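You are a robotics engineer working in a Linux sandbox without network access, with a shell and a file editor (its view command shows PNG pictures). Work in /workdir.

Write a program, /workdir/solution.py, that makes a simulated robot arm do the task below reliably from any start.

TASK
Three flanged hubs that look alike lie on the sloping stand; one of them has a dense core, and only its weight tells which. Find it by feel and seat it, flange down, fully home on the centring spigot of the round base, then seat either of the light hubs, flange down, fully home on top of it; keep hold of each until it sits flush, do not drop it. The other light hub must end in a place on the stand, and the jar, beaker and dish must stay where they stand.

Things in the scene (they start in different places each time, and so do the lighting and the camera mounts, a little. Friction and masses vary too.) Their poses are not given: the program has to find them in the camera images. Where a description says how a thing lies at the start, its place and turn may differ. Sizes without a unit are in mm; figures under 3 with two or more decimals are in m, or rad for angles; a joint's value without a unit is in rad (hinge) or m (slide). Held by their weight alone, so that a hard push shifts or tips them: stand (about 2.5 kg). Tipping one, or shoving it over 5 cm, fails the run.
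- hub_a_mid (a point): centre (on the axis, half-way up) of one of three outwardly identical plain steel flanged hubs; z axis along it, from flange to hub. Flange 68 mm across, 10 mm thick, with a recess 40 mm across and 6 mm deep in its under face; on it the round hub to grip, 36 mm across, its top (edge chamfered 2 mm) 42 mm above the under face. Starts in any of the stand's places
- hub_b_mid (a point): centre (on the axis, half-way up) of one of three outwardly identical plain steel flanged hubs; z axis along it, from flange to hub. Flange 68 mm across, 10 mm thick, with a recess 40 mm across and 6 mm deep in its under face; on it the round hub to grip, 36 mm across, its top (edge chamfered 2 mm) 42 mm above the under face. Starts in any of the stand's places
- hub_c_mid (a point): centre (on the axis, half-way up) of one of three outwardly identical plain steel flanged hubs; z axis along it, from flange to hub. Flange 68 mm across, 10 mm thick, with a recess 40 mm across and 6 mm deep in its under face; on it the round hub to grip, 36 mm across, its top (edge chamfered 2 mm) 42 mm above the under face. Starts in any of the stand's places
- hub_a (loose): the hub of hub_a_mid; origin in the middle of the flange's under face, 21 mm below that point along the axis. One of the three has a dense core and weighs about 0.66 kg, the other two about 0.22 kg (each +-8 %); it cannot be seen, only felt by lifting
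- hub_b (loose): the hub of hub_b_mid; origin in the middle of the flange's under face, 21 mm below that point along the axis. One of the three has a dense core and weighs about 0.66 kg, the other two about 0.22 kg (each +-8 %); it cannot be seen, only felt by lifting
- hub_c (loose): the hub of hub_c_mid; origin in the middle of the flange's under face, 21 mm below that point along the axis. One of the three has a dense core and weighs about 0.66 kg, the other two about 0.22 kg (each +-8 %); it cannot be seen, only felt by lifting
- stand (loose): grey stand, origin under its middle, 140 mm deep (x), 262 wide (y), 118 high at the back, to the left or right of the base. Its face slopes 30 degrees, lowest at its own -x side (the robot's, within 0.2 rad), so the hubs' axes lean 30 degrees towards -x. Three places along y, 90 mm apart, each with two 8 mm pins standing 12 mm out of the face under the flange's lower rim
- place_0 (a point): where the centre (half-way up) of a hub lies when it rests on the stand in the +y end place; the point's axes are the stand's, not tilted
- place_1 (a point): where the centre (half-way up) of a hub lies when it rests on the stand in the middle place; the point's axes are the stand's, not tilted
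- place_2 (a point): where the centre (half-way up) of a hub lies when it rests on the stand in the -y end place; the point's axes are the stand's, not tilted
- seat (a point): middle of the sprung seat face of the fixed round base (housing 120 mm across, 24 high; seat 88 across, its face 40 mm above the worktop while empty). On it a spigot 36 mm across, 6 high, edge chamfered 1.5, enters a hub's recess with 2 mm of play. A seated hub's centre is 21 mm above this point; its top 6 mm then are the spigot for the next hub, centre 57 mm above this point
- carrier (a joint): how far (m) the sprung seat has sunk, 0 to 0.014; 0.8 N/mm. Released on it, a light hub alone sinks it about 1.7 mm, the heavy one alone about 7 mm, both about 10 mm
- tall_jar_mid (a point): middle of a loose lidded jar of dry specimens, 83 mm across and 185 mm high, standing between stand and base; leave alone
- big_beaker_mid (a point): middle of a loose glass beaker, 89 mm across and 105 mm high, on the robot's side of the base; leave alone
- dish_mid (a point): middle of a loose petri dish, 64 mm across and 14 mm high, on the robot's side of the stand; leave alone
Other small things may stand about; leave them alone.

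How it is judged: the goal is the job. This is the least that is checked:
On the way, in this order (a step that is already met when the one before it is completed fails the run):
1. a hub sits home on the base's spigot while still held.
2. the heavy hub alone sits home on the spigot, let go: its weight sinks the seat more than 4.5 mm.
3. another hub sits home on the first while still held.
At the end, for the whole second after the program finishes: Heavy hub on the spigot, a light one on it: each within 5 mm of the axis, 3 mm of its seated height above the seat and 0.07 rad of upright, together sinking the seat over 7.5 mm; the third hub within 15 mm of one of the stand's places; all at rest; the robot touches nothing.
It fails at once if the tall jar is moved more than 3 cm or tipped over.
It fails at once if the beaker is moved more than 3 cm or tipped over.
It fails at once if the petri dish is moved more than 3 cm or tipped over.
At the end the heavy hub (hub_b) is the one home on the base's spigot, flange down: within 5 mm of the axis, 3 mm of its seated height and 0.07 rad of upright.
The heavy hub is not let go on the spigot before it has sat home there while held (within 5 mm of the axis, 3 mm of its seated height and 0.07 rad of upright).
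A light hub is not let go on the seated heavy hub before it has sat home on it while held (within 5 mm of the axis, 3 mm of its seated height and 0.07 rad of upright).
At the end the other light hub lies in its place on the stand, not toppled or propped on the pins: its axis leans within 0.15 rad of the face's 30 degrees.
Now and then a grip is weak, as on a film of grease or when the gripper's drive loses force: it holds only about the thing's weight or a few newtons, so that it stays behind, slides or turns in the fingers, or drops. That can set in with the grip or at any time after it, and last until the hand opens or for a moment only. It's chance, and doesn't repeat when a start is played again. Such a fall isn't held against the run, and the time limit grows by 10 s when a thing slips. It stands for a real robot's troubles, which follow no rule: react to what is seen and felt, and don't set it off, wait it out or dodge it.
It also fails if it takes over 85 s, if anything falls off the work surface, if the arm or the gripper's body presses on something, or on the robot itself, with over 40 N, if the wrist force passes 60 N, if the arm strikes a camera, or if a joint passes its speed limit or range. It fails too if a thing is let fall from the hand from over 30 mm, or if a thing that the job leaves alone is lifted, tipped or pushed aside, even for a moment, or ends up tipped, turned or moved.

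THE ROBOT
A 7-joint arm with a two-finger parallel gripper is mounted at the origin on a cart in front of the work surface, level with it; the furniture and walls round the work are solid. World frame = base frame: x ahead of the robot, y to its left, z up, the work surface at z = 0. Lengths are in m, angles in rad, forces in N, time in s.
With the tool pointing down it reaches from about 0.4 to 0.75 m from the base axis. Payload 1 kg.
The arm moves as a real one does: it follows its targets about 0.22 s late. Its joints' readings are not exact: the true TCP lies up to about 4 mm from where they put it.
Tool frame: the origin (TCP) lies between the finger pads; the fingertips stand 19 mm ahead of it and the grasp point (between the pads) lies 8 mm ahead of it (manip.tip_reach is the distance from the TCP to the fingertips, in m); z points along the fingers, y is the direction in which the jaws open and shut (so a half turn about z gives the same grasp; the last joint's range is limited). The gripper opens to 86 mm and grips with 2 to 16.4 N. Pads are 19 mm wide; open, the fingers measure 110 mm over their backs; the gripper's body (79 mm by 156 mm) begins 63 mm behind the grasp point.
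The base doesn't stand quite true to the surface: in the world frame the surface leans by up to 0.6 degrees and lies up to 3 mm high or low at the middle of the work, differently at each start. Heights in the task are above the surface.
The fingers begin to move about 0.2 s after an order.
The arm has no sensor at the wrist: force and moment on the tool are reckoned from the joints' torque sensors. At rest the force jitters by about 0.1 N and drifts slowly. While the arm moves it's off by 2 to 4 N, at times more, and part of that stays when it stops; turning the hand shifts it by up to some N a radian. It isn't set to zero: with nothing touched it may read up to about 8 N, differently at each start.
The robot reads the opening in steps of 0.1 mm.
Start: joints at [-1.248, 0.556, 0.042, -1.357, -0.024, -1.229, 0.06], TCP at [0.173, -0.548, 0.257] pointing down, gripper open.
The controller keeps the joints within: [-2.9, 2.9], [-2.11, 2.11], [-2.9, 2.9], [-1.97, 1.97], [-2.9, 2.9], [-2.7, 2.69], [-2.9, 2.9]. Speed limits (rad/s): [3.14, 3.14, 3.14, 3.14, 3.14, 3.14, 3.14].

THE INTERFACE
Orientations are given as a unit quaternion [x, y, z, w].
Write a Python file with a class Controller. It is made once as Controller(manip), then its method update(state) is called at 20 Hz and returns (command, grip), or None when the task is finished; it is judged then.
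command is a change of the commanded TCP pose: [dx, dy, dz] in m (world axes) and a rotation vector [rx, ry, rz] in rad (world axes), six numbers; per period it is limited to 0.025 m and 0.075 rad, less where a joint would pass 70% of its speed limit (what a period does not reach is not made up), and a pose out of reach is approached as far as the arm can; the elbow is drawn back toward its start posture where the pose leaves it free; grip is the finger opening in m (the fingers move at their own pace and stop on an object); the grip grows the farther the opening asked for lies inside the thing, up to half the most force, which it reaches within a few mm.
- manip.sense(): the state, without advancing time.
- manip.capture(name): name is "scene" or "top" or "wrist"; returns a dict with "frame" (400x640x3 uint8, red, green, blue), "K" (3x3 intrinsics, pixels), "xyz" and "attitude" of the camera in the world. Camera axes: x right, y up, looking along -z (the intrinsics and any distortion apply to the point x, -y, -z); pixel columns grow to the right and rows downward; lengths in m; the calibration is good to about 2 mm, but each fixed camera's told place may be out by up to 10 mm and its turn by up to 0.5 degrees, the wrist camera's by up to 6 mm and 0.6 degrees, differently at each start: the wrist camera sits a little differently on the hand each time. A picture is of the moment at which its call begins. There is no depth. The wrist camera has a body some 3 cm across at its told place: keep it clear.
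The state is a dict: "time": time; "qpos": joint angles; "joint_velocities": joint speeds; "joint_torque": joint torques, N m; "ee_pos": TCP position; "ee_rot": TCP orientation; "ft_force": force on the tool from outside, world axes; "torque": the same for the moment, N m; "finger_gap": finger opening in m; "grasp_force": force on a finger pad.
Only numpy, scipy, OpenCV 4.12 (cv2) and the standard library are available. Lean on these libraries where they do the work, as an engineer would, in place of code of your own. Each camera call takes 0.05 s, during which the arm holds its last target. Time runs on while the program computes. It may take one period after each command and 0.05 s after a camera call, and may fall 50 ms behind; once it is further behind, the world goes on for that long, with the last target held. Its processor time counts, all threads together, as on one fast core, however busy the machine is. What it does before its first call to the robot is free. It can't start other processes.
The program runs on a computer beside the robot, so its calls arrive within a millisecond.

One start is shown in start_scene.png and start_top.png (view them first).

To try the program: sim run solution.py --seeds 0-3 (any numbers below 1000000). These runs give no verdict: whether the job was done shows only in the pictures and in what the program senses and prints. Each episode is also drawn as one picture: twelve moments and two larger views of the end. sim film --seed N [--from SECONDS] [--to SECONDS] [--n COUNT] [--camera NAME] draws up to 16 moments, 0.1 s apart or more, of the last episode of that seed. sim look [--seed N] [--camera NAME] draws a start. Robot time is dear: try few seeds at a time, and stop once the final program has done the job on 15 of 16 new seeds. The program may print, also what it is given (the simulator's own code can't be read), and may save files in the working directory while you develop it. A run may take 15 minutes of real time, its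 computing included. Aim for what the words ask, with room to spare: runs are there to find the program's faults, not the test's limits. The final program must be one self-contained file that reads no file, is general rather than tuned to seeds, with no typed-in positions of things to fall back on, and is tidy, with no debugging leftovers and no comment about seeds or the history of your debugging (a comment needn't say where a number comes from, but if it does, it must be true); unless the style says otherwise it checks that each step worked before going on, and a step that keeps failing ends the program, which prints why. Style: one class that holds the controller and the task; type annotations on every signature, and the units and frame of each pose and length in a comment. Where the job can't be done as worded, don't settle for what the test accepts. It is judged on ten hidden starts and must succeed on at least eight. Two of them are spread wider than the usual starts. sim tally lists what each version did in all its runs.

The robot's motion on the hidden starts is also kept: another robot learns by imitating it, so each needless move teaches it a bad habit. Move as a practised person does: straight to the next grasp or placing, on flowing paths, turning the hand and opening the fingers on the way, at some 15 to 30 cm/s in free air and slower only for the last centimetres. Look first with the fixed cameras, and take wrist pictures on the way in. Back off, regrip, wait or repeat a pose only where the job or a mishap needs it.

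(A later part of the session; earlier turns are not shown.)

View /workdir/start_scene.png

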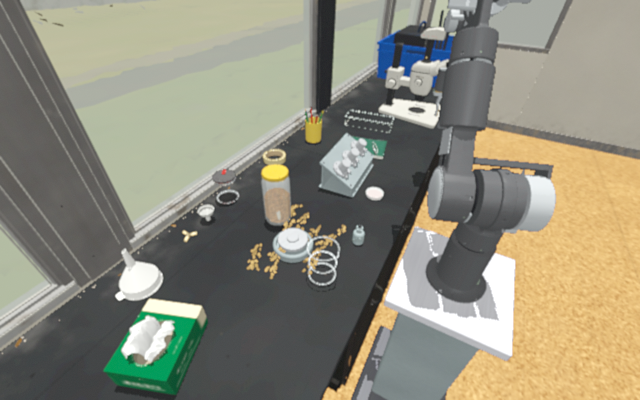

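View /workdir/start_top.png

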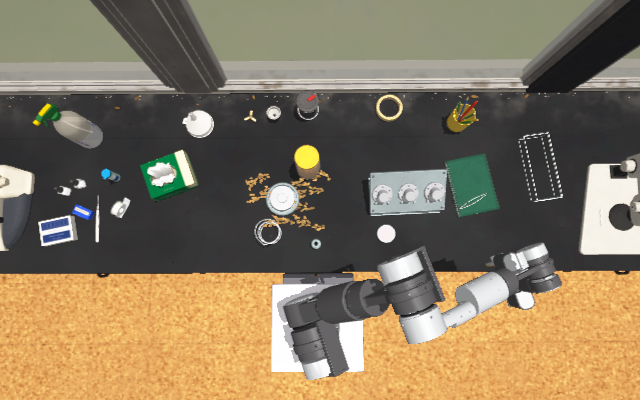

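```bash
cd /workdir && cat -n solution.py | sed -n 1,560p
```

```bash
cd /workdir && cat -n solution.py | sed -n 561,1100p
```

```text
     1	"""Find the heavy hub by weighing, seat it on the base, and seat a light hub on it.
     2	
     3	Units are m, rad, N and s; image measures are in pixels. A Pose is a 4x4 matrix, in the
     4	world frame unless its comment names another. A hub's own frame has its origin in the middle
     5	of the flange's under face and z towards the top; the base's has its origin on the worktop.
     6	"""
     7	from collections import deque
     8	from itertools import product
     9	from types import SimpleNamespace
    10	from typing import Any, Callable, Generator, Optional, Sequence
    11	
    12	import cv2
    13	import numpy as np
    14	from scipy.spatial.transform import Rotation
    15	
    16	Array = np.ndarray
    17	Pose = np.ndarray
    18	View = SimpleNamespace  # a picture: K, camera (Pose), tool (Pose), light, shade, free
    19	Body = SimpleNamespace  # a tracked thing: pose, cov (6x6, shift and turn), parts, in_hand, seen
    20	Steps = Generator[None, None, Any]  # yields once a control period
    21	
    22	UP = np.array([0.0, 0.0, 1.0])
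    23	ALL_AXES, HEIGHT_ONLY, NO_AXES = np.ones(6), np.eye(6)[2], np.zeros(6)
    24	PERIOD = 0.05  # s
    25	
    26	# Things, in m in their own frames. A part is a convex solid given by its (radius, height) rims.
    27	HUB_PARTS = (((0.034, 0.0), (0.034, 0.010)), ((0.018, 0.010), (0.018, 0.040), (0.016, 0.042)))
    28	HOLE_CIRCLE, FLANGE_TOP = 0.027, 0.010  # the flange's six dark bolt holes: radius, height
    29	HUB_WIDTH, HUB_STEP = 0.036, 0.036  # width to grip; height that a stacked hub adds
    30	HOUSING = ((0.0596, 0.0), (0.0596, 0.020), (0.0584, 0.0228), (0.0556, 0.024))  # faceted: mean radii
    31	SEAT_RADIUS, SEAT_HEIGHT, SPIGOT_HEIGHT = 0.044, 0.040, 0.006
    32	SINK_HEAVY, SINK_BOTH = 0.007, 0.010  # how far the seat sinks
    33	SLOPE, PITCH, PLACE_HEIGHT = np.pi / 6, 0.090, 0.082  # stand: rad; places' spacing and height
    34	STAND_HALF = np.array([0.070, 0.131])  # half its depth and width
    35	JAR_RADIUS, JAR_HEIGHT, BEAKER_RADIUS, BEAKER_HEIGHT = 0.042, 0.185, 0.045, 0.105
    36	HEAVY_WEIGHT, LIGHT_WEIGHT = 6.5, 2.2  # N
    37	WEIGHT_DIVIDE = (HEAVY_WEIGHT + LIGHT_WEIGHT) / 2
    38	
    39	# Arm: joint axis (1 = y, 2 = z), its sign, and the offset (m) to the next joint.
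    40	SHOULDER_HEIGHT = 0.2822
    41	LINKS = ((2, 1, (0, 0.0943, 0)), (1, 1, (0, 0, 0.4531)), (2, 1, (0, -0.0725, 0)),
    42	         (1, -1, (0, 0, 0.3519)), (2, 1, (0, -0.0459, 0)), (1, -1, (0, 0, 0.2902)),
    43	         (2, 1, (0, 0, 0)))
    44	EASY_JOINTS = np.array([[-2.7, -1.9, -1.0, -1.88, -1.6, -2.4, -2.5],
    45	                        [2.7, 1.9, 1.0, -0.60, 1.6, -0.30, 2.5]])  # rad, well inside the limits
    46	ARM_DELAY, ARM_LAG = 0.166, 0.091  # s: dead time and time constant behind the targets
    47	DRAG = 0.55  # N: the force reading's error against the direction of travel
    48	
    49	# Hand, in m in the tool frame.
    50	GRASP_POINT = np.array([0.0, 0.0, 0.008])
    51	PAD_X, PAD_Z, PAD_THICKNESS = (-0.0095, 0.0095), (-0.006, 0.015), 0.003  # visible orange pad
    52	OPEN, SHUT = 0.060, 0.020  # finger openings asked for
    53	PINCHED = 0.0015  # this much inside a hub's width, the pads hold only its chamfer
    54	GRIP_HEIGHT = 0.028  # of the grasp point above a hub's under face
    55	
    56	SPEED, ACCELERATION, TURN_RATE = 0.25, 0.55, 0.9  # m/s, m/s^2, rad/s
    57	CARRY_HEIGHT = 0.175  # m, TCP: a held flange clears the stand and the beaker
    58	FARTHEST = 0.68  # m ahead of the robot for a detour
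    59	TEST_LIFT = 0.024  # m, for weighing
    60	PICTURE_INTERVAL = 0.3  # s
    61	TRIES = 5  # of any one step
    62	# m, world: how far beside the measured axis each try at seating aims
    63	SEAT_TRIES = 0.002 * np.array([(0, 0, 0), (0, 0, 0), (1, 0, 0), (-1, 0, 0), (0, 1, 0), (0, -1, 0)])
    64	
    65	
    66	class Controller:
    67	    """Runs the task as a generator that moves a reference pose, which the arm is made to follow."""
    68	
    69	    def __init__(self, manip: Any) -> None:
    70	        self.manip = manip
    71	        self.task = self.run()
    72	        self.state: dict = {}
    73	        self.tool: Pose = np.eye(4)  # measured
    74	        self.reference: Pose = np.eye(4)  # where the tool should go
    75	        self.expected: Pose = np.eye(4)  # the reference as a lagging arm follows it
    76	        self.sent: Pose = np.eye(4)  # sum of all commands
    77	        self.velocity = np.zeros(3)  # m/s, world: of the reference when the last move ended
    78	        self.trim = np.zeros(6)  # m and rad, world axes: added to the reference
    79	        self.trimming = ALL_AXES  # which parts of the trim may change
    80	        self.history: deque = deque(maxlen=12)  # (time, reference)
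    81	        self.forces: deque = deque(maxlen=400)  # readings of the upward force
    82	        self.opening = 0.086  # m
    83	        self.last_picture = -1.0  # s
    84	        self.mount_fits: list[Array] = []  # m, tool frame: wrist camera's shift from its told place
    85	        self.hubs: list[Body] = []
    86	        self.places: list[Pose] = []  # of a hub at rest in each place of the stand
    87	        self.base = Body()
    88	        self.jar, self.beaker = np.zeros(2), np.zeros(2)  # m, world x and y
    89	        self.on_stand = [0, 1, 2]  # the hubs that belong there
    90	        self.stand_seen = False  # by the wrist camera
    91	        self.untouched = True  # no hub has been gripped yet
    92	        self.held: Optional[Body] = None  # its pose is in the tool frame
    93	
    94	    # ------------------------------------------------------------------ control
    95	
    96	    def update(self, state: dict) -> Optional[tuple[Array, float]]:
    97	        """Advance the task; return the change of the TCP target (m, rad, world) and the opening."""
    98	        elapsed = state["time"] - self.state.get("time", state["time"])
    99	        self.state, before = state, self.tool
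   100	        self.tool = self.pose(state["ee_pos"], Rotation.from_quat(state["ee_rot"]).as_matrix())
   101	        if self.history:
   102	            self.update_trim(elapsed)
   103	            self.record_force((self.tool - before)[:3, 3] / max(elapsed, 1e-3))
   104	        else:
   105	            self.reference = self.expected = self.sent = self.tool
   106	            self.history.append((state["time"], self.tool))
   107	        try:
   108	            if self.forces and abs(self.forces[-1].force - self.forces[0].force) > 30.0:
   109	                raise RuntimeError("the hand has run into something")
   110	            next(self.task)
   111	        except StopIteration:
   112	            return None
   113	        except RuntimeError as reason:
   114	            print(f"Stopped: {reason}")
   115	            return None
   116	        self.history.append((self.clock(), self.reference))
   117	        step = self.difference(self.nudge(self.reference, self.trim), self.sent)
   118	        step /= max(1.0, np.linalg.norm(step[:3]) / 0.0245, np.linalg.norm(step[3:]) / 0.073)
   119	        self.sent = self.nudge(self.sent, step)
   120	        return step, self.opening
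   121	
   122	    def update_trim(self, elapsed: float) -> None:
   123	        """Integrate away the part of the tracking error that the arm's lag does not explain.
   124	
   125	        The first seconds find the standing offset; after them only slow motion counts.
   126	        """
   127	        times = [time for time, _ in self.history]
   128	        ahead = np.array([self.difference(pose, self.expected) for _, pose in self.history])
   129	        then = self.state["time"] - ARM_DELAY - elapsed / 2
   130	        delayed = np.array([np.interp(then, times, column) for column in ahead.T])
   131	        self.expected = self.nudge(self.expected, delayed * (1 - np.exp(-elapsed / ARM_LAG)))
   132	        speed = np.linalg.norm(delayed[:3]) / ARM_LAG
   133	        gain = 1.5 / (1 + min((speed / 0.04) ** 2, self.state["time"] ** 2 / 3))  # 1/s
   134	        error = self.difference(self.expected, self.tool) * self.trimming
   135	        self.trim = (self.trim + gain * min(elapsed, 0.1) * error).clip(-0.04, 0.04)
   136	
   137	    def clock(self) -> float:
   138	        return self.manip.sense()["time"]
   139	
   140	    def record_force(self, velocity: Array) -> None:
   141	        """Keep the upward force. Its error averages out only while the joints move."""
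   142	        force = self.state["ft_force"][2] + DRAG * velocity[2] / np.hypot(np.linalg.norm(velocity), 0.01)
   143	        worth = np.clip(np.linalg.norm(self.state["joint_velocities"]) / 0.2, 0.05, 1.0)
   144	        self.forces.append(SimpleNamespace(time=self.state["time"], force=force, worth=worth,
   145	                                           tool=self.tool, empty=self.state["finger_gap"] > 0.05))
   146	
   147	    def mean_force(self, counts: Callable[[SimpleNamespace], bool], enough: float = np.inf) -> float:
   148	        """Upward force (N) over the latest readings that count, taken with the hand turned as now."""
   149	        readings = [reading for reading in reversed(self.forces) if counts(reading)
   150	                    and np.linalg.norm(reading.tool[:3, :3] - self.tool[:3, :3]) < 0.2]
   151	        if not readings:
   152	            return self.forces[-1].force
   153	        forces, worths = np.transpose([(reading.force, reading.worth) for reading in readings])
   154	        return float(np.average(forces, weights=worths * (np.cumsum(worths) < enough)))
   155	
   156	    # ----------------------------------------------------------------- geometry
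   157	
   158	    @staticmethod
   159	    def pose(position: Sequence[float], rotation: Array = np.eye(3)) -> Pose:
   160	        pose = np.eye(4)
   161	        pose[:3, :3], pose[:3, 3] = rotation, position
   162	        return pose
   163	
   164	    @staticmethod
   165	    def turn(rotation_vector: Sequence[float]) -> Array:
   166	        return cv2.Rodrigues(np.asarray(rotation_vector, float))[0]
   167	
   168	    @staticmethod
   169	    def apply(pose: Pose, points: Array) -> Array:
   170	        return points @ pose[:3, :3].T + pose[:3, 3]
   171	
   172	    @classmethod
   173	    def nudge(cls, pose: Pose, change: Array) -> Pose:
   174	        """Shift (m) and turn (rad) a pose about its origin, in the axes of its parent frame."""
   175	        return cls.pose(pose[:3, 3] + change[:3], cls.turn(change[3:]) @ pose[:3, :3])
   176	
   177	    @classmethod
   178	    def shifted(cls, pose: Pose, shift: Array) -> Pose:
   179	        return cls.pose(pose[:3, 3] + shift, pose[:3, :3])
   180	
   181	    @staticmethod
   182	    def difference(pose: Pose, origin: Pose) -> Array:
   183	        """The nudge that takes origin to pose."""
   184	        turn = Rotation.from_matrix(pose[:3, :3] @ origin[:3, :3].T).as_rotvec()
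   185	        return np.r_[pose[:3, 3] - origin[:3, 3], turn]
   186	
   187	    @staticmethod
   188	    def swing(axis: Array, onto: Array) -> Array:
   189	        """The least rotation that takes one direction onto another."""
   190	        return Rotation.align_vectors(onto, axis)[0].as_matrix()
   191	
   192	    @staticmethod
   193	    def rims(part: Sequence[tuple[float, float]], count: int = 60) -> Array:
   194	        """Points (m, the thing's frame) round the rims of a part."""
   195	        angle = np.linspace(0, 2 * np.pi, count, endpoint=False)
   196	        return np.vstack([np.c_[radius * np.cos(angle), radius * np.sin(angle), np.full(count, z)]
   197	                          for radius, z in part])
   198	
   199	    # ------------------------------------------------------------------- vision
   200	
   201	    def project(self, view: View, pose: Pose, points: Array) -> Array:
   202	        """Pixels of points (m) given in the frame of a pose."""
   203	        rays = self.apply(np.linalg.inv(view.camera) @ pose, points) * (1, -1, -1)
   204	        return (rays @ view.K.T)[:, :2] / np.maximum(rays[:, 2:], 0.01)
   205	
   206	    def hull(self, view: View, pose: Pose, points: Array) -> Array:
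   207	        return cv2.convexHull(self.project(view, pose, points).astype(np.float32))
   208	
   209	    @staticmethod
   210	    def sample(image: Array, pixels: Array) -> Array:
   211	        """Image values at a grid (rows, columns, 2) of pixels; zero outside the image."""
   212	        return cv2.remap(image, pixels.astype(np.float32), None, cv2.INTER_LINEAR)
   213	
   214	    def picture(self, name: str) -> View:
   215	        state = self.manip.sense()
   216	        shot = self.manip.capture(name)
   217	        view = View(K=shot["K"], frame=shot["frame"], gap=state["finger_gap"], time=state["time"])
   218	        view.camera = self.pose(shot["xyz"], Rotation.from_quat(shot["attitude"]).as_matrix())
   219	        view.tool = self.pose(state["ee_pos"], Rotation.from_quat(state["ee_rot"]).as_matrix())
   220	        return view
   221	
   222	    def wrist_picture(self) -> View:
   223	        """A picture with its camera pose calibrated and the hand masked out."""
   224	        view = self.picture("wrist")
   225	        self.last_picture = view.time
   226	        if self.held is None and len(self.mount_fits) < 11:
   227	            self.fit_mount(view)
   228	        if self.mount_fits:
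   229	            view.camera[:3, 3] += view.tool[:3, :3] @ np.median(self.mount_fits, axis=0)
   230	        red, green, blue = cv2.split(view.frame)
   231	        least, most = cv2.min(cv2.min(red, green), blue), cv2.max(cv2.max(red, green), blue)
   232	        tint = cv2.subtract(cv2.subtract(most, least), 25)
   233	        view.light = cv2.subtract(least, tint).astype(np.float32)  # only grey things are light
   234	        view.free = np.full(red.shape, 255, np.uint8)
   235	        for block in self.hand_blocks(view.gap):
   236	            cv2.fillConvexPoly(view.free, self.hull(view, view.tool, block).astype(np.int32), 0)
   237	        return view
   238	
   239	    @staticmethod
   240	    def hand_blocks(gap: float) -> list[Array]:
   241	        """Corners (m, tool frame) of convex blocks that cover the hand's body and fingers."""
   242	        blocks = [np.array(list(product((-0.02, 0.021), (-0.078, 0.078), (-0.075, -0.10))))]
   243	        for side in (-1, 1):
   244	            tip = product((-0.0105, 0.0105), (-0.001, 0.008), (0.017, -0.008))
   245	            root = product((-0.012, 0.013), (0.008, 0.022), (-0.058,))
   246	            slide = product((-0.014, 0.016), (0.008, 0.060), (-0.055, -0.075))
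   247	            for corners in ([*tip, *root], list(slide)):
   248	                blocks.append((np.array(corners) + (0, gap / 2, 0)) * (1, side, 1))
   249	        return blocks
   250	
   251	    def fit_mount(self, view: View) -> None:
   252	        """Measure the wrist camera's shift on the hand from where it sees the two orange pads."""
< truncated lines 253-345 >
...n=-1.0, eye=None, evidence=0.0)
   346	
   347	    def dark_spots(self, view: View, pose: Pose, free: Array, reach: float) -> tuple[Array, Array]:
   348	        """Hole-sized dark spots in the plane of a hub's flange, up to reach (m) beyond its holes.
   349	
   350	        Returns their places (x + iy in m, hub frame) and how uneven the light round each is.
   351	        """
   352	        cell = 0.0007  # m, of the plane drawn flat
   353	        half = int((HOLE_CIRCLE + reach + 0.007) / cell)
   354	        flat = np.array([[cell, 0, -half * cell], [0, cell, -half * cell], [0, 0, FLANGE_TOP],
   355	                         [0, 0, 1]])
   356	        to_pixels = view.K * (1, -1, -1) @ (np.linalg.inv(view.camera) @ pose @ flat)[:3]
   357	        size, flags = (2 * half + 1,) * 2, cv2.INTER_LINEAR | cv2.WARP_INVERSE_MAP
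   358	        light = cv2.warpPerspective(view.light, to_pixels, size, flags=flags)
   359	        ring = cv2.circle(np.zeros((13, 13), np.uint8), (6, 6), 6, 1)
   360	        around = cv2.erode(light, ring)
   361	        depth = np.log((around + 8) / (cv2.GaussianBlur(light, None, 1.0) + 8))
   362	        peaks = (depth > 0.17) & (depth == cv2.dilate(depth, np.ones((9, 9))))
   363	        peaks &= cv2.warpPerspective(free, to_pixels, size, flags=flags) > 250
   364	        offsets = np.mgrid[-6:7, -6:7]
   365	        spots, uneven = [], []
   366	        for row, column in np.argwhere(peaks[6:-6, 6:-6])[:40] + 6:
   367	            patch, level = light[row - 6:row + 7, column - 6:column + 7], around[row, column]
   368	            weight = (0.9 * level - patch).clip(0) * (np.hypot(*offsets) < 5.5)
   369	            down, across = (offsets * weight).sum(axis=(1, 2)) / (weight.sum() + 1e-9)
   370	            spots.append(complex(column + across - half, row + down - half) * cell)
   371	            uneven.append(np.log(patch[ring > 0].max() / level))
   372	        return np.array(spots, complex), np.array(uneven)
   373	
   374	    def find_holes(self, view: View, pose: Pose, free: Array,
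   375	                   reach: float) -> tuple[Array, Array, Array]:
   376	        """Bolt holes of a hub within reach (m) of a pose.
   377	
   378	        Returns them (m, hub frame), their pixels, and their noise (px), more at a shadow's edge.
   379	        """
   380	        spots, uneven = self.dark_spots(view, pose, free, reach)
   381	        hexagon = np.exp(1j * np.pi / 3 * np.arange(6))
   382	        hits, chosen = np.zeros(6, bool), np.zeros(0, int)
   383	        spoke = (spots - spots[:, None])[..., None] / (hexagon[1:3] - 1)  # from each pair of spots
   384	        centre = spots[:, None, None] - spoke
   385	        fits = (abs(abs(spoke) - HOLE_CIRCLE) < 0.0035) & (abs(centre) < reach)
   386	        if fits.any():
   387	            spoke, centre = spoke[fits], centre[fits]
   388	            spoke *= hexagon[-np.round(np.angle(spoke) / (np.pi / 3)).astype(int) % 6]
   389	            misses = abs((centre[:, None] + spoke[:, None] * hexagon)[..., None] - spots)
   390	            miss = misses.min(axis=2)
   391	            score = (((miss < 0.003) * (1 - miss / 0.01)).sum(axis=1)
   392	                     - 0.5 * abs(centre) / reach - abs(np.angle(spoke)))
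   393	            best = score.argmax()
   394	            if score[best] > (1.2 if reach < 0.015 else 2.0):
   395	                hits = miss[best] < 0.003
   396	                chosen = misses[best].argmin(axis=1)[hits]
   397	        seen = np.c_[spots[chosen].real, spots[chosen].imag, np.full(len(chosen), FLANGE_TOP)]
   398	        return (self.rims([(HOLE_CIRCLE, FLANGE_TOP)], 6)[hits], self.project(view, pose, seen),
   399	                0.3 + 2.5 * (uneven[chosen] - 0.1).clip(0, 0.5))
   400	
   401	    def find_outline(self, view: View, pose: Pose, parts: tuple, free: Array,
   402	                     reach: float) -> tuple[Array, Array, Array]:
   403	        """Where a light thing's outline meets the dark bench, within reach (px) of the expected.
   404	
   405	        Returns points on its rims (m, its frame), the pixels found for them and the normals there.
   406	        """
   407	        clouds = [self.rims(part) for part in parts]
   408	        hulls = [self.hull(view, pose, cloud) for cloud in clouds]
   409	        points, normals = [], []
   410	        for cloud, hull in zip(clouds, hulls):
   411	            pixels = self.project(view, pose, cloud)
   412	            rim = cv2.convexHull(pixels.astype(np.float32), returnPoints=False)[:, 0]
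   413	            along = pixels[np.roll(rim, -1)] - pixels[np.roll(rim, 1)]
   414	            outer = [all(other is hull or cv2.pointPolygonTest(other, pixel, True) < -2
   415	                         for other in hulls) for pixel in pixels[rim]]
   416	            points.append(cloud[rim][outer])
   417	            normals.append((along[:, ::-1] * (1, -1))[outer])
   418	        points, normals = np.vstack(points), np.vstack(normals)
   419	        if not len(points):
   420	            return points, normals, normals
   421	        normals /= np.linalg.norm(normals, axis=1, keepdims=True) + 1e-9
   422	        pixels = self.project(view, pose, points)
   423	        steps = np.arange(-reach - 3, reach + 8.1, 0.5)
   424	        lines = pixels[:, None] + steps[:, None] * normals[:, None]
   425	        light = self.sample(view.light, lines)
   426	        visible = self.sample(free, lines) > 250
   427	        inner, outer, beyond = light[:, :-19], light[:, 6:-13], light[:, 9:-10]
   428	        bench = np.minimum(1.3 * np.maximum(light[:, 19:], 30) + 10,
   429	                           2.5 * np.percentile(view.light[::8, ::8], 30) + 25)
   430	        edge = (np.maximum(outer, beyond) < bench) & visible[:, :-19] & visible[:, 9:-10]
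   431	        contrast = np.log((inner + 8) / (outer + 8)) * edge
   432	        rows, at = np.arange(len(points)), contrast.argmax(axis=1)
   433	        keep = contrast[rows, at] > 0.45
   434	        window = np.clip(at[:, None] + np.arange(-2, 8), 0, len(steps) - 2)
   435	        fall = np.clip(light[rows[:, None], window] - light[rows[:, None], window + 1], 0, None) ** 2
   436	        offset = (fall * (steps[window] + 0.25)).sum(axis=1) / (fall.sum(axis=1) + 1e-9)
   437	        return points[keep], (pixels + offset[:, None] * normals)[keep], normals[keep]
   438	
   439	    def track(self, view: View, body: Body, hidden_by: Sequence[Body] = (),
   440	              fewest: int = 2) -> bool:
   441	        """Update a thing's pose from its outline and, for a hub, at least the fewest holes.
   442	
   443	        This is a robust iterated Kalman step. Returns whether the thing was found.
   444	        """
   445	        parent = view.tool if body.in_hand else np.eye(4)
   446	        free = view.free.copy()
   447	        for other in hidden_by:
   448	            for part in other.parts:
   449	                hull = self.hull(view, view.tool @ other.pose if other.in_hand else other.pose,
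   450	                                 self.rims(part, 16) * (1.1, 1.1, 1)).astype(np.int32)
   451	                cv2.fillConvexPoly(free, hull, 0)
   452	        cov = body.cov.copy()
   453	        eye = view.camera[:3, 3]
   454	        if body.eye is not None and not body.in_hand:  # the arm's own errors change as it moves
   455	            cov[:3, :3] += np.eye(3) * (0.02 * np.linalg.norm(eye - body.eye) + 0.0001) ** 2
   456	        distance = np.linalg.norm((parent @ body.pose)[:3, 3] - eye)
   457	        reach = min(0.003 + 2.5 * np.sqrt(cov[:3, :3].diagonal().max()), 0.035)
   458	        holes, hole_pixels, hole_noise = np.zeros((0, 3)), np.zeros((0, 2)), np.zeros(0)
   459	        if body.parts is HUB_PARTS:
   460	            holes, hole_pixels, hole_noise = self.find_holes(view, parent @ body.pose, free, reach)
   461	            if len(holes) < fewest:
   462	                return False
   463	            widths = (0.0, 3.0)  # px to search for the outline: the holes alone come first
   464	        else:
   465	            widths = (max(round(reach / distance * view.K[0, 0]), 4), 5.0, 3.0)
   466	        prior, pose = np.linalg.inv(cov), body.pose
   467	        for width in widths:
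   468	            points, pixels = np.tile(holes, (2, 1)), np.tile(hole_pixels, (2, 1))
   469	            normals, noise = np.repeat(np.eye(2), len(holes), axis=0), np.tile(hole_noise, 2)
   470	            if width:
   471	                outline = self.find_outline(view, parent @ pose, body.parts, free, width)
   472	                points, pixels, normals = map(np.vstack, zip((points, pixels, normals), outline))
   473	                noise = np.r_[noise, np.full(len(outline[0]), 1.2)]
   474	            if len(points) < 4:
   475	                return False
   476	            for share in (1.0, 0.5, 0.25, 0.12):
   477	                tolerance = 0.7 + share * (width + 2) if width else 2 * noise + 300 * share ** 4  # px
   478	                now = self.project(view, parent @ pose, points)
   479	                slopes = np.transpose([
   480	                    ((self.project(view, parent @ self.nudge(pose, 1e-5 * axis), points) - now)
   481	                     * normals).sum(axis=1) / 1e-5 for axis in np.eye(6)])
   482	                miss = ((pixels - now) * normals).sum(axis=1)
   483	                weight = 1 / (noise * (1 + (miss / tolerance) ** 2)) ** 2
   484	                information = prior + slopes.T * weight @ slopes
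   485	                pull = slopes.T @ (weight * miss) - prior @ self.difference(pose, body.pose)
   486	                pose = self.nudge(pose, np.linalg.solve(information, pull))
   487	        good_holes = (np.hypot(*miss[:2 * len(holes)].reshape(2, -1)) < 1.2 + hole_noise).sum()
   488	        good_edges = normals[2 * len(holes):][abs(miss[2 * len(holes):]) < 1.2]
   489	        if len(holes):
   490	            if good_holes < max(fewest, len(holes) - 1):
   491	                return False
   492	        elif len(good_edges) < 14 or np.linalg.norm(good_edges.mean(axis=0)) > 0.85:
   493	            return False
   494	        change = self.difference(pose, body.pose)
   495	        body.pose, body.cov, body.seen, body.eye = pose, np.linalg.inv(information), view.time, eye
   496	        body.evidence = good_holes + len(good_edges) / 12 - change @ prior @ change / 10
   497	        return True
   498	
   499	    def watch_stand(self, view: View) -> None:
   500	        """Track the hubs that lie on the stand; until one is moved, fit the places to them."""
   501	        seen = [index for index in self.on_stand
   502	                if self.track(view, self.hubs[index], fewest=2 if self.stand_seen else 4)]
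   503	        if not seen or not self.untouched:
   504	            return
   505	        centres = np.array([self.hubs[index].pose[:3, 3] for index in seen])
   506	        steps = PITCH * (1 - np.array(seen))
   507	        along = np.polyfit(steps, centres, 1)[0] if len(seen) > 1 else self.places[1][:3, 1].copy()
   508	        if abs(np.linalg.norm(along) - 1) > 0.05:
   509	            return
   510	        self.stand_seen = True
   511	        along[2] = 0.0
   512	        before = self.places[1]
   513	        self.set_places((centres - np.outer(steps, along)).mean(axis=0),
   514	                        np.arctan2(-along[0], along[1]))
   515	        moved = (self.places[1] - before)[:2, 3]  # the top camera's error, which the others share
   516	        self.jar, self.beaker = self.jar + moved, self.beaker + moved
   517	        self.base.pose[:2, 3] += moved
   518	        for index, place in enumerate(self.places):
   519	            if self.hubs[index].seen < 0:
   520	                self.hubs[index] = self.body(place, HUB_PARTS, (0.006, 0.006, 0.004), 0.03)
   521	
   522	    def watch_held(self, view: View) -> None:
   523	        """Track the hub in the hand, and find it again if it has slid or turned between the pads."""
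   524	        held, down = self.held, -view.tool[2, :3]
   525	        held.cov += self.slip_cov(held.pose, down, 0.0002, 0.005)
   526	        best = SimpleNamespace(**vars(held))
   527	        score = best.evidence + 1.0 if self.track(view, best) else 0.0  # most likely it has not moved
   528	        if score < 2.0:
   529	            for slide, angle in product((0.0, 0.008, 0.016, 0.024), (0.0, 0.25, -0.25, 0.5, -0.5)):
   530	                about_pads = self.pose(GRASP_POINT + slide * down, self.turn((0, angle, 0)))
   531	                guess = self.grasped(about_pads @ self.pose(-GRASP_POINT) @ held.pose, 0.004, 0.12)
   532	                if self.track(view, guess) and guess.evidence - abs(angle) > max(score, 2.2):
   533	                    best, score = guess, guess.evidence - abs(angle)
   534	        self.held = best
   535	
   536	    def search(self, view: View, index: int, near: Array) -> bool:
   537	        """Look for a fallen hub standing flange down on the stand, base or bench near a point (m)."""
   538	        others = [hub for hub in self.hubs if hub is not self.hubs[index]]
   539	        for other in others:  # their holes must not be taken for this one's
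   540	            self.track(view, other)
   541	            for hole in self.rims([(HOLE_CIRCLE, FLANGE_TOP)], 6):
   542	                patch = self.hull(view, other.pose, hole + self.rims([(0.004, 0.0)], 8))
   543	                cv2.fillConvexPoly(view.free, patch.astype(np.int32), 0)
   544	        seat = self.base.pose[:3, 3] + (SEAT_HEIGHT - SINK_HEAVY / 2) * UP
   545	        perches = [*self.places, self.pose(seat), self.pose(seat + (HUB_STEP - SINK_HEAVY) * UP)]
   546	        steps = np.array(list(product(np.arange(-0.2, 0.21, 0.04), repeat=2)))
   547	        # (pose, its spread in m, its tilt in rad, the evidence needed): less where a hub belongs
   548	        guesses = [(perch, 0.004, 0.04, 2.4) for perch in perches]
   549	        guesses += [(perch @ self.pose(0.004 * UP, self.turn((*tilt, 0))), 0.011, 0.15, 3.7)
   550	                    for perch in perches for tilt in ((0, 0), (0.3, 0), (-0.3, 0), (0, 0.3), (0, -0.3))]
   551	        guesses += [(self.places[1] @ self.pose(np.r_[step, 0.0]), 0.011, 0.03, 3.7)
   552	                    for step in steps if np.all(abs(step) < STAND_HALF)]
   553	        guesses += [(self.pose(np.r_[near[:2] + step, 0.0]), 0.011, 0.03, 5.5) for step in steps]
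   554	        found = []
   555	        for pose, spread, tilt, needed in guesses:
   556	            guess = self.body(pose, HUB_PARTS, (spread, spread, spread / 2), tilt)
   557	            if (np.linalg.norm(pose[:2, 3] - near[:2]) < 0.25
   558	                    and self.track(view, guess, fewest=3) and guess.evidence > needed
   559	                    and all(np.linalg.norm((guess.pose - other.pose)[:2, 3]) > 0.05
   560	                            or (guess.pose - other.pose)[2, 3] > 0.025 for other in others)):
```

```text
   561	                found.append(guess)
   562	                if guess.evidence > 6:
   563	                    break
   564	        if found:
   565	            self.hubs[index] = max(found, key=lambda hub: hub.evidence)
   566	        return bool(found)
   567	
   568	    def place_of(self, hub: Pose) -> Optional[Pose]:
   569	        """The place of the stand in which a hub lies flat, if any."""
   570	        for place in self.places:
   571	            if np.linalg.norm((hub - place)[:3, 3]) < 0.010 and hub[:3, 2] @ place[:3, 2] > np.cos(0.13):
   572	                return place
   573	        return None
   574	
   575	    @staticmethod
   576	    def slip_cov(pose: Pose, down: Array, slide: float, turn: float) -> Array:
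   577	        """Covariance of a held hub's pose from sliding (m) and turning (rad) between the pads.
   578	
   579	        The pose and the direction down are in the tool frame.
   580	        """
   581	        jaws = np.array([0.0, 1.0, 0.0])
   582	        ways = np.array([np.r_[down * (1, 0, 1), 0, 0, 0] * slide,
   583	                         np.r_[np.cross(jaws, pose[:3, 3] - GRASP_POINT), jaws] * turn,
   584	                         np.r_[0, 0, 0, pose[:3, 2]] * turn / 2])
   585	        return ways.T @ ways + np.diag(np.square([slide / 3, slide / 5, slide / 3] + [turn / 8] * 3))
   586	
   587	    def grasped(self, pose: Pose, slide: float, turn: float) -> Body:
   588	        """A held hub at a pose in the tool frame, which may have slid (m) and turned (rad)."""
   589	        hub = self.body(pose, HUB_PARTS, (0.0007, 0.001, 0.0007), 0.008)
   590	        hub.cov += self.slip_cov(pose, -self.tool[2, :3], slide, turn)
   591	        hub.in_hand = True
   592	        return hub
   593	
   594	    # ----------------------------------------------------------------- planning
   595	
   596	    def strain(self, poses: Array) -> Array:
   597	        """By how much (rad) each tool pose takes the arm, elbow up, out of its easy range."""
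   598	        count = len(poses)
   599	        joints = np.tile([0.0, 0.7, 0.0, -1.4, 0.0, -0.9, 0.0], (count, 1))
   600	        joints[:, 0] = np.arctan2(poses[:, 1, 3], poses[:, 0, 3])
   601	        heading = np.arctan2(poses[:, 1, 0], poses[:, 0, 0])
   602	        joints[:, 6] = (joints[:, 0] - heading + np.pi) % (2 * np.pi) - np.pi
   603	        for _ in range(7):
   604	            rotation, position = np.eye(3)[None], np.tile(SHOULDER_HEIGHT * UP, (count, 1))
   605	            axes, origins = [], []
   606	            for angle, (axis, sign, offset) in zip(joints.T, LINKS):
   607	                rotation = rotation @ Rotation.from_rotvec(
   608	                    np.outer(sign * angle, np.eye(3)[axis])).as_matrix()
   609	                axes.append(sign * rotation[:, :, axis])
   610	                origins.append(position)
   611	                position = position + rotation @ np.array(offset, float)
   612	            jacobian = np.concatenate([np.cross(axes, position - origins), axes], 2).transpose(1, 2, 0)
   613	            jacobian[:, :, 2] = 0.0
   614	            tool = rotation * (-1, -1, 1)
   615	            error = np.c_[poses[:, :3, 3] - position,
   616	                          np.cross(tool, poses[:, :3, :3], axis=1).sum(axis=2) / 2]
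   617	            damped = jacobian @ jacobian.transpose(0, 2, 1) + 1e-4 * np.eye(6)
   618	            step = jacobian.transpose(0, 2, 1) @ np.linalg.solve(damped, error[..., None])
   619	            joints += np.clip(step[..., 0], -0.5, 0.5)
   620	        beyond = np.maximum(EASY_JOINTS[0] - joints, joints - EASY_JOINTS[1]).clip(0)
   621	        return beyond.max(axis=1) + 10 * np.linalg.norm(error[:, :3], axis=1)
   622	
   623	    def hand_points(self, load: Optional[Pose] = None) -> Array:
   624	        """Points (m, tool frame) over the hand, its camera and a hub held at the pose load."""
   625	        body = product((-0.04, 0, 0.04), np.linspace(-0.078, 0.078, 7), (-0.055, -0.085, -0.12))
   626	        fingers = [*product((-0.01, 0.01), (-0.038, 0.038), (0.019, -0.005)),
   627	                   *product((-0.012, 0.012), (-0.05, 0.05), (-0.03,))]
   628	        camera = product((0.05, 0.085), (-0.03, 0.0, 0.035), (-0.11, -0.14))
   629	        points = np.array([*body, *fingers, *camera])
   630	        if load is None:
   631	            return points
   632	        return np.vstack([points, self.apply(load, self.rims(HUB_PARTS[0][:1], 12))])
   633	
   634	    def hazard(self, poses: Array, load: Optional[Pose] = None) -> Array:
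   635	        """Cost of each tool pose: zero when it is in easy reach and clear of everything."""
   636	        points = self.hand_points(load) @ poses[:, :3, :3].transpose(0, 2, 1) + poses[:, None, :3, 3]
   637	        lack = np.zeros(points.shape[:2])  # m of clearance
   638	        for centre, radius, height, margin in (
   639	                (self.jar, JAR_RADIUS + (0.0 if self.stand_seen else 0.015), JAR_HEIGHT, 0.025),
   640	                (self.beaker, BEAKER_RADIUS, BEAKER_HEIGHT, 0.02),
   641	                (self.base.pose[:2, 3], HOUSING[0][0], SEAT_HEIGHT - 0.01, 0.005)):
   642	            beside = np.linalg.norm(points[..., :2] - centre, axis=2) - radius
   643	            above = points[..., 2] - height
   644	            gap = np.hypot(beside.clip(0), above.clip(0)) + np.maximum(beside, above).clip(None, 0)
   645	            lack = np.maximum(lack, margin - gap)
   646	        face = self.places[1]
   647	        local, (sin, cos) = points - face[:3, 3], face[:2, 1] * (-1, 1)
   648	        beside = (abs(local[..., :2] @ [[cos, -sin], [sin, cos]]) - STAND_HALF).max(axis=2)
   649	        lack = np.maximum(lack, np.minimum(0.015 - beside, -local @ face[:3, 2]))
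   650	        lack = np.maximum(lack, -points[..., 2])
   651	        return 200 * lack.max(axis=1) + 12 * self.strain(poses)
   652	
   653	    def choose_grip(self, hub: Pose, spoke: Array) -> Pose:
   654	        """The tool's pose in the hub's frame for gripping it; spoke points to a bolt hole (world).
   655	
   656	        The jaws close square to the hub's axis. The hand may lean about the jaws' axis, which
   657	        brings the wrist within the elbow's range and the hand's body away from the jar.
   658	        """
   659	        options = np.array(list(product(np.radians(np.arange(-100, 101, 10)),
   660	                                        np.radians(np.arange(0, 41, 5)))))
   661	        turns = Rotation.from_euler("ZYX", np.c_[options, np.full(len(options), np.pi)]).as_matrix()
   662	        grips = np.array([self.pose(GRIP_HEIGHT * UP - turn @ GRASP_POINT, turn) for turn in turns])
   663	        poses = hub @ grips
   664	        cost = np.maximum(self.hazard(poses), self.hazard(poses @ self.pose(-0.05 * UP)))
   665	        cost += 0.25 * options[:, 0] ** 2 + 1.5 * options[:, 1] ** 2
   666	        points = self.hand_points() @ poses[:, :3, :3].transpose(0, 2, 1) + poses[:, None, :3, 3]
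   667	        for other in self.hubs:
   668	            if np.linalg.norm((other.pose - hub)[:3, 3]) > 0.055:
   669	                apart = np.linalg.norm(points - self.apply(other.pose, 0.02 * UP), axis=2).min(axis=1)
   670	                cost += 200 * (0.038 - apart).clip(0)
   671	        hole = np.arctan2(spoke @ hub[:3, 1], spoke @ hub[:3, 0])
   672	        cost += 0.15 * (np.cos(6 * (options[:, 0] - hole)) < -0.8)  # the fingers would hide two holes
   673	        return grips[cost.argmin()]
   674	
   675	    def carrying(self, position: Array, axis: Array, rotation: Array) -> Pose:
   676	        """The tool pose nearest a rotation that has the held hub at a position, along an axis."""
   677	        rotation = self.swing(rotation @ self.held.pose[:3, 2], axis) @ rotation
   678	        return self.pose(position - rotation @ self.held.pose[:3, 3], rotation)
   679	
   680	    def choose_heading(self, position: Array, axis: Array) -> Array:
   681	        """The tool's rotation for putting the held hub at a position (m, world), along an axis."""
   682	        aligned = self.carrying(position, axis, self.tool[:3, :3])[:3, :3]
   683	        yaws = np.radians(np.arange(-120, 121, 10))
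   684	        poses = np.array([self.carrying(position, axis, self.turn(yaw * axis) @ aligned)
   685	                          for yaw in yaws])
   686	        raised = np.array([self.shifted(pose, 0.1 * UP) for pose in poses])
   687	        cost = np.maximum(self.hazard(poses), self.hazard(raised)) + 0.25 * yaws ** 2
   688	        return poses[cost.argmin(), :3, :3]
   689	
   690	    def path(self, corners: Sequence[Array], turn: Array, count: int) -> tuple[Array, Array]:
   691	        """A way from the reference pose through rounded corners (m, world), turning (rad) on the way.
   692	
   693	        Returns evenly spaced poses, and for each its share of the turn.
   694	        """
   695	        corners = np.array([self.reference[:3, 3], *corners])
   696	        legs = np.linalg.norm(np.diff(corners, axis=0), axis=1) + 1e-9
   697	        shares = np.full(len(legs), 0.5)
   698	        shares[[0, -1]] = 0.65
   699	        t = np.linspace(0, 1, 16)[:, None]
   700	        curve = [corners[:1]]
   701	        for i in range(1, len(legs)):
   702	            enter = (corners[i - 1] - corners[i]) * min(shares[i - 1], 0.07 / legs[i - 1])
   703	            leave = (corners[i + 1] - corners[i]) * min(shares[i], 0.07 / legs[i])
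   704	            curve.append(corners[i] + (1 - t) ** 2 * enter + t ** 2 * leave)
   705	        curve = np.vstack([*curve, corners[-1:]])
   706	        length = np.r_[0, np.cumsum(np.linalg.norm(np.diff(curve, axis=0), axis=1) + 1e-9)]
   707	        at = np.linspace(0, length[-1], count)
   708	        first, last = (0.5 * legs[0], length[-1] - 0.7 * legs[-1]) if len(legs) > 2 else (0, at[-1])
   709	        share = np.clip((at - first) / (last - first), 0, 1)
   710	        share = share ** 2 * (3 - 2 * share)
   711	        poses = np.tile(np.eye(4), (count, 1, 1))
   712	        poses[:, :3, 3] = np.transpose([np.interp(at, length, column) for column in curve.T])
   713	        poses[:, :3, :3] = (Rotation.from_rotvec(np.outer(share, turn)).as_matrix()
   714	                            @ self.reference[:3, :3])
   715	        return poses, share
   716	
   717	    def route(self, goal: Pose, leave: Array, enter: Array) -> list[Array]:
   718	        """Corners (m, world) of the shortest easy way to a goal, past the jar or over it.
   719	
   720	        It starts along the direction leave and arrives from the direction enter.
   721	        """
   722	        start, end = self.reference[:3, 3], goal[:3, 3]
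   723	        ways = []
   724	        for height in CARRY_HEIGHT + np.array([0.0, 0.025, 0.055, 0.075, 0.09]):
   725	            out = start + leave * max((height - start[2]) / leave[2], 0.0)
   726	            into = end + enter * max((height - end[2]) / enter[2], 0.06)
   727	            first = [out] if start[2] < height - 0.01 else [start + 0.01 * (into - start)]
   728	            ways.append([*first, into])
   729	            if (start[1] - self.jar[1]) * (end[1] - self.jar[1]) < 0:
   730	                ways += [[*first, np.array([self.jar[0] + aside, self.jar[1], height]), into]
   731	                         for aside in (-0.14, -0.115, -0.09, -0.045, 0.0, 0.09, 0.115)
   732	                         if aside <= 0 or self.jar[0] + aside < FARTHEST]
   733	        turn = self.difference(goal, self.reference)[3:]
   734	        poses = np.array([self.path([*way, end], turn, 20)[0] for way in ways])
   735	        hazard = self.hazard(poses.reshape(-1, 4, 4), self.held and self.held.pose).reshape(len(ways), -1)
   736	        length = np.linalg.norm(np.diff(poses[..., :3, 3], axis=1), axis=2).sum(axis=1)
   737	        return ways[np.argmin(length + hazard.max(axis=1) + hazard.mean(axis=1))]
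   738	
   739	    # ------------------------------------------------------------------- motion
   740	
   741	    def travel(self, corners: Sequence[Array], goal: Callable[[], Pose],
   742	               look: Optional[Callable[[], Any]] = None, speed: float = SPEED,
   743	               stop: bool = True) -> Steps:
   744	        """Move through corners (m, world) to a goal that the pictures taken by look keep refining.
   745	
   746	        The last centimetres are slow, unless the next move takes over without a stop.
   747	        Returns False as soon as look does, or a held hub is lost.
   748	        """
   749	        planned = goal()
   750	        turn = self.difference(planned, self.reference)[3:]
   751	        poses, share = self.path([*corners, planned[:3, 3]], turn, 120)
   752	        steps = np.diff(poses[:, :3, 3], axis=0)
   753	        stride = max(np.linalg.norm(steps, axis=1).mean(), 1e-6)
   754	        left = stride * np.arange(len(poses))[::-1]
   755	        bend = np.r_[0, np.linalg.norm(np.diff(steps, axis=0), axis=1), 0] / stride ** 2
   756	        limit = np.minimum.reduce([
   757	            np.full(len(poses), speed), np.sqrt(1.5 * ACCELERATION / (bend + 1e-6)),
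   758	            TURN_RATE * stride / (np.linalg.norm(turn) * np.gradient(share) + 1e-9)])
   759	        if stop:
   760	            limit = np.minimum(limit, 0.035 + 2.5 * left) * (left > 0)
   761	        limit[0] = max(self.velocity @ steps[0] / stride, 0.0)
   762	        self.velocity = np.zeros(3)
   763	        apart = abs(left[:, None] - left)
   764	        speeds = np.sqrt((limit ** 2 + 2 * ACCELERATION * apart).min(axis=1))
   765	        times = np.r_[0, np.cumsum(2 * stride / (speeds[1:] + speeds[:-1]))]
   766	        time, clock, correction = 0.0, self.clock() - PERIOD, np.zeros(6)
   767	        while time < times[-1]:
   768	            due = self.last_picture + PICTURE_INTERVAL - PERIOD / 2 if look else np.inf
   769	            if self.state["time"] > due:
   770	                if look() is False:
   771	                    return False
   772	                due = np.inf
   773	            if self.lost():
   774	                return False
   775	            now = self.clock()
   776	            now += PERIOD / 2 * (now + PERIOD > due)  # lead a little into the next picture's pause
   777	            elapsed = min(now - clock, 2 * PERIOD)
   778	            time, clock = time + elapsed, now
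   779	            index = min(np.searchsorted(times, time), len(times) - 1)
   780	            before = np.clip((times[index] - time) / (times[index] - times[index - 1]), 0, 1)
   781	            pose = self.nudge(poses[index], before * self.difference(poses[index - 1], poses[index]))
   782	            correction += (self.difference(goal(), planned) - correction) * min(elapsed / 0.2, 1)
   783	            self.reference = self.nudge(pose, correction * min(2 * time / times[-1], 1))
   784	            yield
   785	        self.velocity = speeds[-1] * steps[-1] / stride
   786	        return True
   787	
   788	    def move(self, goal: Pose, speed: float = SPEED, stop: bool = True) -> Steps:
< truncated lines 229-263 >
...  823	        self.held, self.opening, self.trimming = None, OPEN, NO_AXES
   824	        end = self.state["time"] + 1.5
   825	        while self.state["finger_gap"] < HUB_WIDTH + 0.006:
   826	            if self.state["time"] > end:
   827	                raise RuntimeError("the fingers do not open")
   828	            yield
   829	        self.trimming = ALL_AXES
   830	
   831	    # --------------------------------------------------------------------- task
   832	
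   833	    def reach(self, index: int) -> Steps:
   834	        """Bring the open fingers round a hub, watching it on the way; return whether it was seen."""
   835	        def lying() -> Pose:
   836	            hub = self.hubs[index].pose
   837	            place = self.place_of(hub)
   838	            rotation = self.swing(UP, hub[:3, 2]) if place is None else place[:3, :3]
   839	            return self.pose(hub[:3, 3], rotation)
   840	
   841	        def goal() -> Pose:
   842	            return lying() @ grip
   843	
   844	        def look() -> bool:
   845	            view = self.wrist_picture()
   846	            if self.mount_fits and np.linalg.norm((goal() - self.tool)[:2, 3]) < 0.25:
   847	                self.watch_stand(view)
   848	                if index not in self.on_stand:
   849	                    self.track(view, self.hubs[index])
   850	            return bool(self.hubs[index].seen >= started
   851	                        or np.linalg.norm((goal() - self.reference)[:3, 3]) > 0.06)
   852	
   853	        grip, started = self.choose_grip(lying(), self.hubs[index].pose[:3, 0]), self.state["time"]
   854	        self.opening = OPEN
   855	        start, end, leave, enter = (self.reference[:3, 3], goal()[:3, 3],
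   856	                                    -self.reference[:3, 2], -goal()[:3, 2])
   857	        astride = np.linalg.norm(end - start) < 0.05 and abs((end - start) @ goal()[:3, 1]) < 0.008
   858	        if astride or np.linalg.norm(np.cross(end - start, enter)) < 0.012:
   859	            corners = []
   860	        elif np.linalg.norm(end - start) < 0.2 and abs(end[2] - start[2]) < 0.03:  # next to it
   861	            corners = [start + 0.06 * leave, end + 0.06 * enter]
   862	        else:
   863	            corners = self.route(goal(), leave, enter)
   864	        if not (yield from self.travel(corners, goal, look)):
   865	            return False
   866	        yield from self.settle(goal, (0.003, 0.003, 0.003), 1.0)
   867	        return self.hubs[index].seen >= started or look()
   868	
   869	    def find_again(self, index: int) -> Steps:
   870	        """Find a hub that is not where it should be, looking from here and then from higher up."""
   871	        print(f"{self.state['time']:.1f} s: looking for a hub that got away")
   872	        near = self.tool[:3, 3]
   873	        self.held, self.opening, self.trimming = None, OPEN, ALL_AXES
   874	        self.reference = self.shifted(self.reference, max(near[2] - self.reference[2, 3], 0.0) * UP)
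   875	        down = self.turn(np.arctan2(near[1], near[0]) * UP) @ self.turn((np.pi, 0, 0))
   876	        for vantage in (None, self.shifted(self.reference, max(0.22 - near[2], 0.03) * UP),
   877	                        self.pose(np.r_[near[:2], 0.32], down)):
   878	            if vantage is not None:
   879	                yield from self.move(vantage)
   880	            yield from self.wait(0.4)
   881	            if self.search(self.wrist_picture(), index, near):
   882	                return
   883	        raise RuntimeError("a hub is lost: it is nowhere to be seen standing on its flange")
   884	
   885	    def slipped(self, before: Pose) -> bool:
   886	        """Whether the grip is weak, or the held hub has left the pose (tool frame) that it had."""
   887	        return (self.state["grasp_force"] < 4.0
   888	                or np.linalg.norm((self.held.pose - before)[:3, 3]) > 0.0045
   889	                or self.held.pose[:3, 2] @ before[:3, 2] < np.cos(0.13))
   890	
   891	    def lift_and_weigh(self, lift: Array) -> Steps:
   892	        """Lift (m, world) the hub just gripped, again if in doubt; return its weight (N)."""
   893	        empty = self.mean_force(lambda reading: reading.empty, enough=25)
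   894	        gripped, low = self.held.pose, self.reference
   895	        start, clear = self.state["time"], self.tool[2, 3] + 0.004
   896	        for shares in ((1.0,), (0.3, 1.0)):
   897	            for share in shares:
   898	                yield from self.move(self.shifted(low, share * lift), 0.06)
   899	            yield from self.wait(0.15)
   900	            weight = empty - self.mean_force(
   901	                lambda reading: reading.time > start and reading.tool[2, 3] > clear)
   902	            self.watch_held(self.wrist_picture())
   903	            if abs(weight - WEIGHT_DIVIDE) > 1.0 or self.slipped(gripped):
   904	                break
   905	        return weight
   906	
   907	    def fetch(self, index: int, weigh: bool = False) -> Steps:
   908	        """Grip a hub and lift it clear; return the pose it lay in and, if weighed, its weight (N)."""
   909	        for _ in range(TRIES):
   910	            if (yield from self.reach(index)) and (yield from self.close_hand()):
   911	                self.untouched = False
   912	                self.held = self.grasped(np.linalg.inv(self.tool) @ self.hubs[index].pose, 0.001, 0.02)
   913	                self.watch_held(self.wrist_picture())
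   914	                gripped, rest, weight = self.held.pose, self.tool @ self.held.pose, None
   915	                lift = TEST_LIFT * (1.4 * UP - 0.4 * rest[:3, 2])  # up, and away from the pins
   916	                if weigh:
   917	                    weight = yield from self.lift_and_weigh(lift)
   918	                else:
   919	                    yield from self.move(self.shifted(self.reference, lift), 0.06, stop=False)
   920	                    self.watch_held(self.wrist_picture())
   921	                if not self.lost(PINCHED):
   922	                    if not self.slipped(gripped):
   923	                        return rest, weight
   924	                    print(f"{self.state['time']:.1f} s: the hub slips, gripping it again")
   925	                    if (yield from self.set_down(index, rest)):
   926	                        continue
   927	            yield from self.find_again(index)
   928	        raise RuntimeError("a hub could not be gripped and lifted")
   929	
   930	    def set_down(self, index: int, rest: Pose) -> Steps:
   931	        """Lower the held hub into a pose just below and let go; False if it is lost on the way.
   932	
   933	        The hand keeps its turn: the support rights a hub that has turned between the pads.
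   934	        """
   935	        pinch = (GRASP_POINT - self.held.pose[:3, 3]) @ self.held.pose[:3, 2] * UP  # m, hub frame
   936	        drop = self.apply(rest, pinch) - self.apply(self.tool @ self.held.pose, pinch)
   937	        goal = self.shifted(self.tool, drop + 0.002 * (UP - rest[:3, 2]))  # just clear of the pins
   938	        if not (yield from self.travel([], lambda: goal)):
   939	            return False
   940	        yield from self.settle(lambda: goal, (0.004, 0.004, 0.004), 0.8)
   941	        yield from self.release()
   942	        self.hubs[index] = self.body(rest, HUB_PARTS, (0.004, 0.004, 0.004), 0.06)
   943	        return True
   944	
   945	    def seat(self, index: int, below: Optional[Body]) -> Steps:
   946	        """Carry the held hub to the base, press it home there or on the hub below, and let go.
   947	
   948	        Returns False if the hub is lost on the way or does not stay home.
   949	        """
   950	        def home() -> Array:
   951	            return self.base.pose[:3, 3] + from_base
   952	
   953	        def hovering() -> Pose:
   954	            return self.carrying(home() + aside + (sink + SPIGOT_HEIGHT + 0.005) * UP, UP, heading)
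   955	
   956	        def pressing() -> Pose:
   957	            return self.carrying(home() + aside - 0.0005 * UP, UP, heading)
   958	
   959	        def look() -> None:
   960	            view = self.wrist_picture()
   961	            self.watch_held(view)
   962	            if np.linalg.norm((self.tool @ self.held.pose)[:2, 3] - home()[:2]) < 0.12:
   963	                self.track(view, self.base, [self.held] + [below] * (below is not None))
   964	
   965	        def is_home(hub: Pose, slack: float) -> bool:
   966	            off = hub[:3, 3] - home()
   967	            return max(np.linalg.norm(off[:2]), off[2]) < slack and hub[2, 2] > np.cos(0.055)
   968	
   969	        # from_base: m, world axes, from the base's origin to the origin of the seated hub
   970	        if below is None:
   971	            sink, weight, from_base = SINK_HEAVY, HEAVY_WEIGHT, (SEAT_HEIGHT - SINK_HEAVY) * UP
   972	        else:
   973	            sink, weight = SINK_BOTH - SINK_HEAVY, LIGHT_WEIGHT
   974	            from_base = np.r_[0.7 * (below.pose - self.base.pose)[:2, 3],
   975	                              SEAT_HEIGHT - SINK_BOTH + HUB_STEP]
   976	        heading, carried = self.choose_heading(home(), UP), None
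   977	        for aside in SEAT_TRIES:
   978	            over_it = np.linalg.norm((hovering() - self.tool)[:2, 3]) < 0.025
   979	            corners = [] if over_it else self.route(hovering(), UP, UP)
   980	            if not (yield from self.travel(corners, hovering, look)):
   981	                return False
   982	            if self.base.seen < 0:
   983	                raise RuntimeError("the wrist camera does not find the base")
   984	            yield from self.settle(hovering, (0.0012, 0.0012, 0.012), 1.5)
   985	            if carried is None:
   986	                carried = self.mean_force(lambda reading: not reading.empty, enough=25)
   987	            self.trimming = HEIGHT_ONLY  # the spigot guides the hub from here on
   988	            if self.lost(PINCHED) or not (yield from self.travel([], pressing, speed=0.03)):
   989	                return False
   990	            yield from self.settle(pressing, (0.006, 0.006, 0.0015), 1.0)
   991	            if self.lost(PINCHED):
   992	                return False
   993	            self.watch_held(self.wrist_picture())
   994	            lately = self.state["time"] - 0.12
   995	            pressed = self.mean_force(lambda reading: reading.time > lately) - carried  # N
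   996	            hub = self.tool @ self.held.pose
   997	            if is_home(hub, 0.003) and pressed < weight + 4.0:  # on top of the spigot it presses more
   998	                yield from self.release()
   999	                self.hubs[index] = self.body(hub, HUB_PARTS, (0.0015, 0.0015, 0.002), 0.02)
  1000	                self.track(self.wrist_picture(), self.hubs[index])
  1001	                return is_home(self.hubs[index].pose, 0.0045)
  1002	            print(f"{self.state['time']:.1f} s: the hub is not home, trying again")
  1003	            yield from self.move(self.shifted(self.reference, (sink + SPIGOT_HEIGHT + 0.01) * UP))
  1004	            self.trimming = ALL_AXES
  1005	        raise RuntimeError("the hub does not go home on its spigot")
  1006	
  1007	    def stack(self, index: int, below: Optional[Body]) -> Steps:
  1008	        """Seat the held hub, fetching it again if it falls or does not sit right when let go."""
  1009	        self.on_stand.remove(index)
  1010	        for _ in range(TRIES):
  1011	            if (yield from self.seat(index, below)):
  1012	                self.base.parts = self.base_parts(SINK_HEAVY)
  1013	                return
  1014	            yield from self.find_again(index)
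  1015	            yield from self.fetch(index)
  1016	        raise RuntimeError("a hub could not be seated")
  1017	
  1018	    def find_heavy(self) -> Steps:
  1019	        """Weigh the hubs, working towards the base; return the heavy one's index, holding it."""
  1020	        order = np.argsort([-np.linalg.norm((place - self.base.pose)[:2, 3]) for place in self.places])
  1021	        for index in order[[0, 1, 2, 1, 0, 2]]:
  1022	            rest, weight = yield from self.fetch(index, weigh=True)
  1023	            print(f"{self.state['time']:.1f} s: the hub from place {index} weighs {weight:.1f} N")
  1024	            if weight > WEIGHT_DIVIDE:
  1025	                return index
  1026	            if not (yield from self.set_down(index, rest)):
  1027	                yield from self.find_again(index)
  1028	        raise RuntimeError("none of the hubs feels heavy")
  1029	
  1030	    def effort(self, index: int) -> float:
  1031	        """Cost of fetching a hub from the stand; one that is out of its place should be taken."""
  1032	        place = self.place_of(self.hubs[index].pose)
  1033	        if place is None:
  1034	            return -1.0
  1035	        grip = self.choose_grip(place, place[:3, 0])
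  1036	        return np.linalg.norm((place - self.tool)[:3, 3]) + 0.5 * (1 - grip[0, 0])
  1037	
  1038	    def tidy(self, index: int) -> Steps:
  1039	        """Return a hub to its place on the stand if a mishap has left it elsewhere."""
  1040	        place = self.places[index] @ self.pose((0.002, 0, 0))  # a little up the slope from the pins
  1041	        for _ in range(TRIES):
  1042	            if self.place_of(self.hubs[index].pose) is not None:
  1043	                return
  1044	            yield from self.fetch(index)
  1045	            heading = self.choose_heading(place[:3, 3], place[:3, 2])
  1046	            above = self.carrying(place[:3, 3] + 0.02 * UP, place[:3, 2], heading)
  1047	            if ((yield from self.travel(self.route(above, UP, UP), lambda: above))
  1048	                    and (yield from self.set_down(index, place))):
  1049	                self.track(self.wrist_picture(), self.hubs[index])
  1050	            else:
  1051	                yield from self.find_again(index)
  1052	        raise RuntimeError("the spare hub could not be put back on the stand")
  1053	
  1054	    def run(self) -> Steps:
  1055	        self.survey()
  1056	        heavy = yield from self.find_heavy()
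  1057	        yield from self.stack(heavy, None)
  1058	        light = min(self.on_stand, key=self.effort)
  1059	        yield from self.fetch(light)
  1060	        yield from self.stack(light, self.hubs[heavy])
  1061	        yield from self.tidy(self.on_stand[0])
  1062	        yield from self.move(self.reference @ self.pose(-0.06 * UP))
  1063	        yield from self.wait(0.2)
  1064	        top = self.hubs[light]
  1065	        if not self.track(self.wrist_picture(), top):
  1066	            raise RuntimeError("both hubs were seated, but the last picture does not confirm it")
  1067	        x, y, z = 1000 * (top.pose - self.base.pose)[:3, 3]
  1068	        print(f"Done: the top hub sits {np.hypot(x, y):.1f} mm off the axis, {z:.0f} mm above the bench")
```

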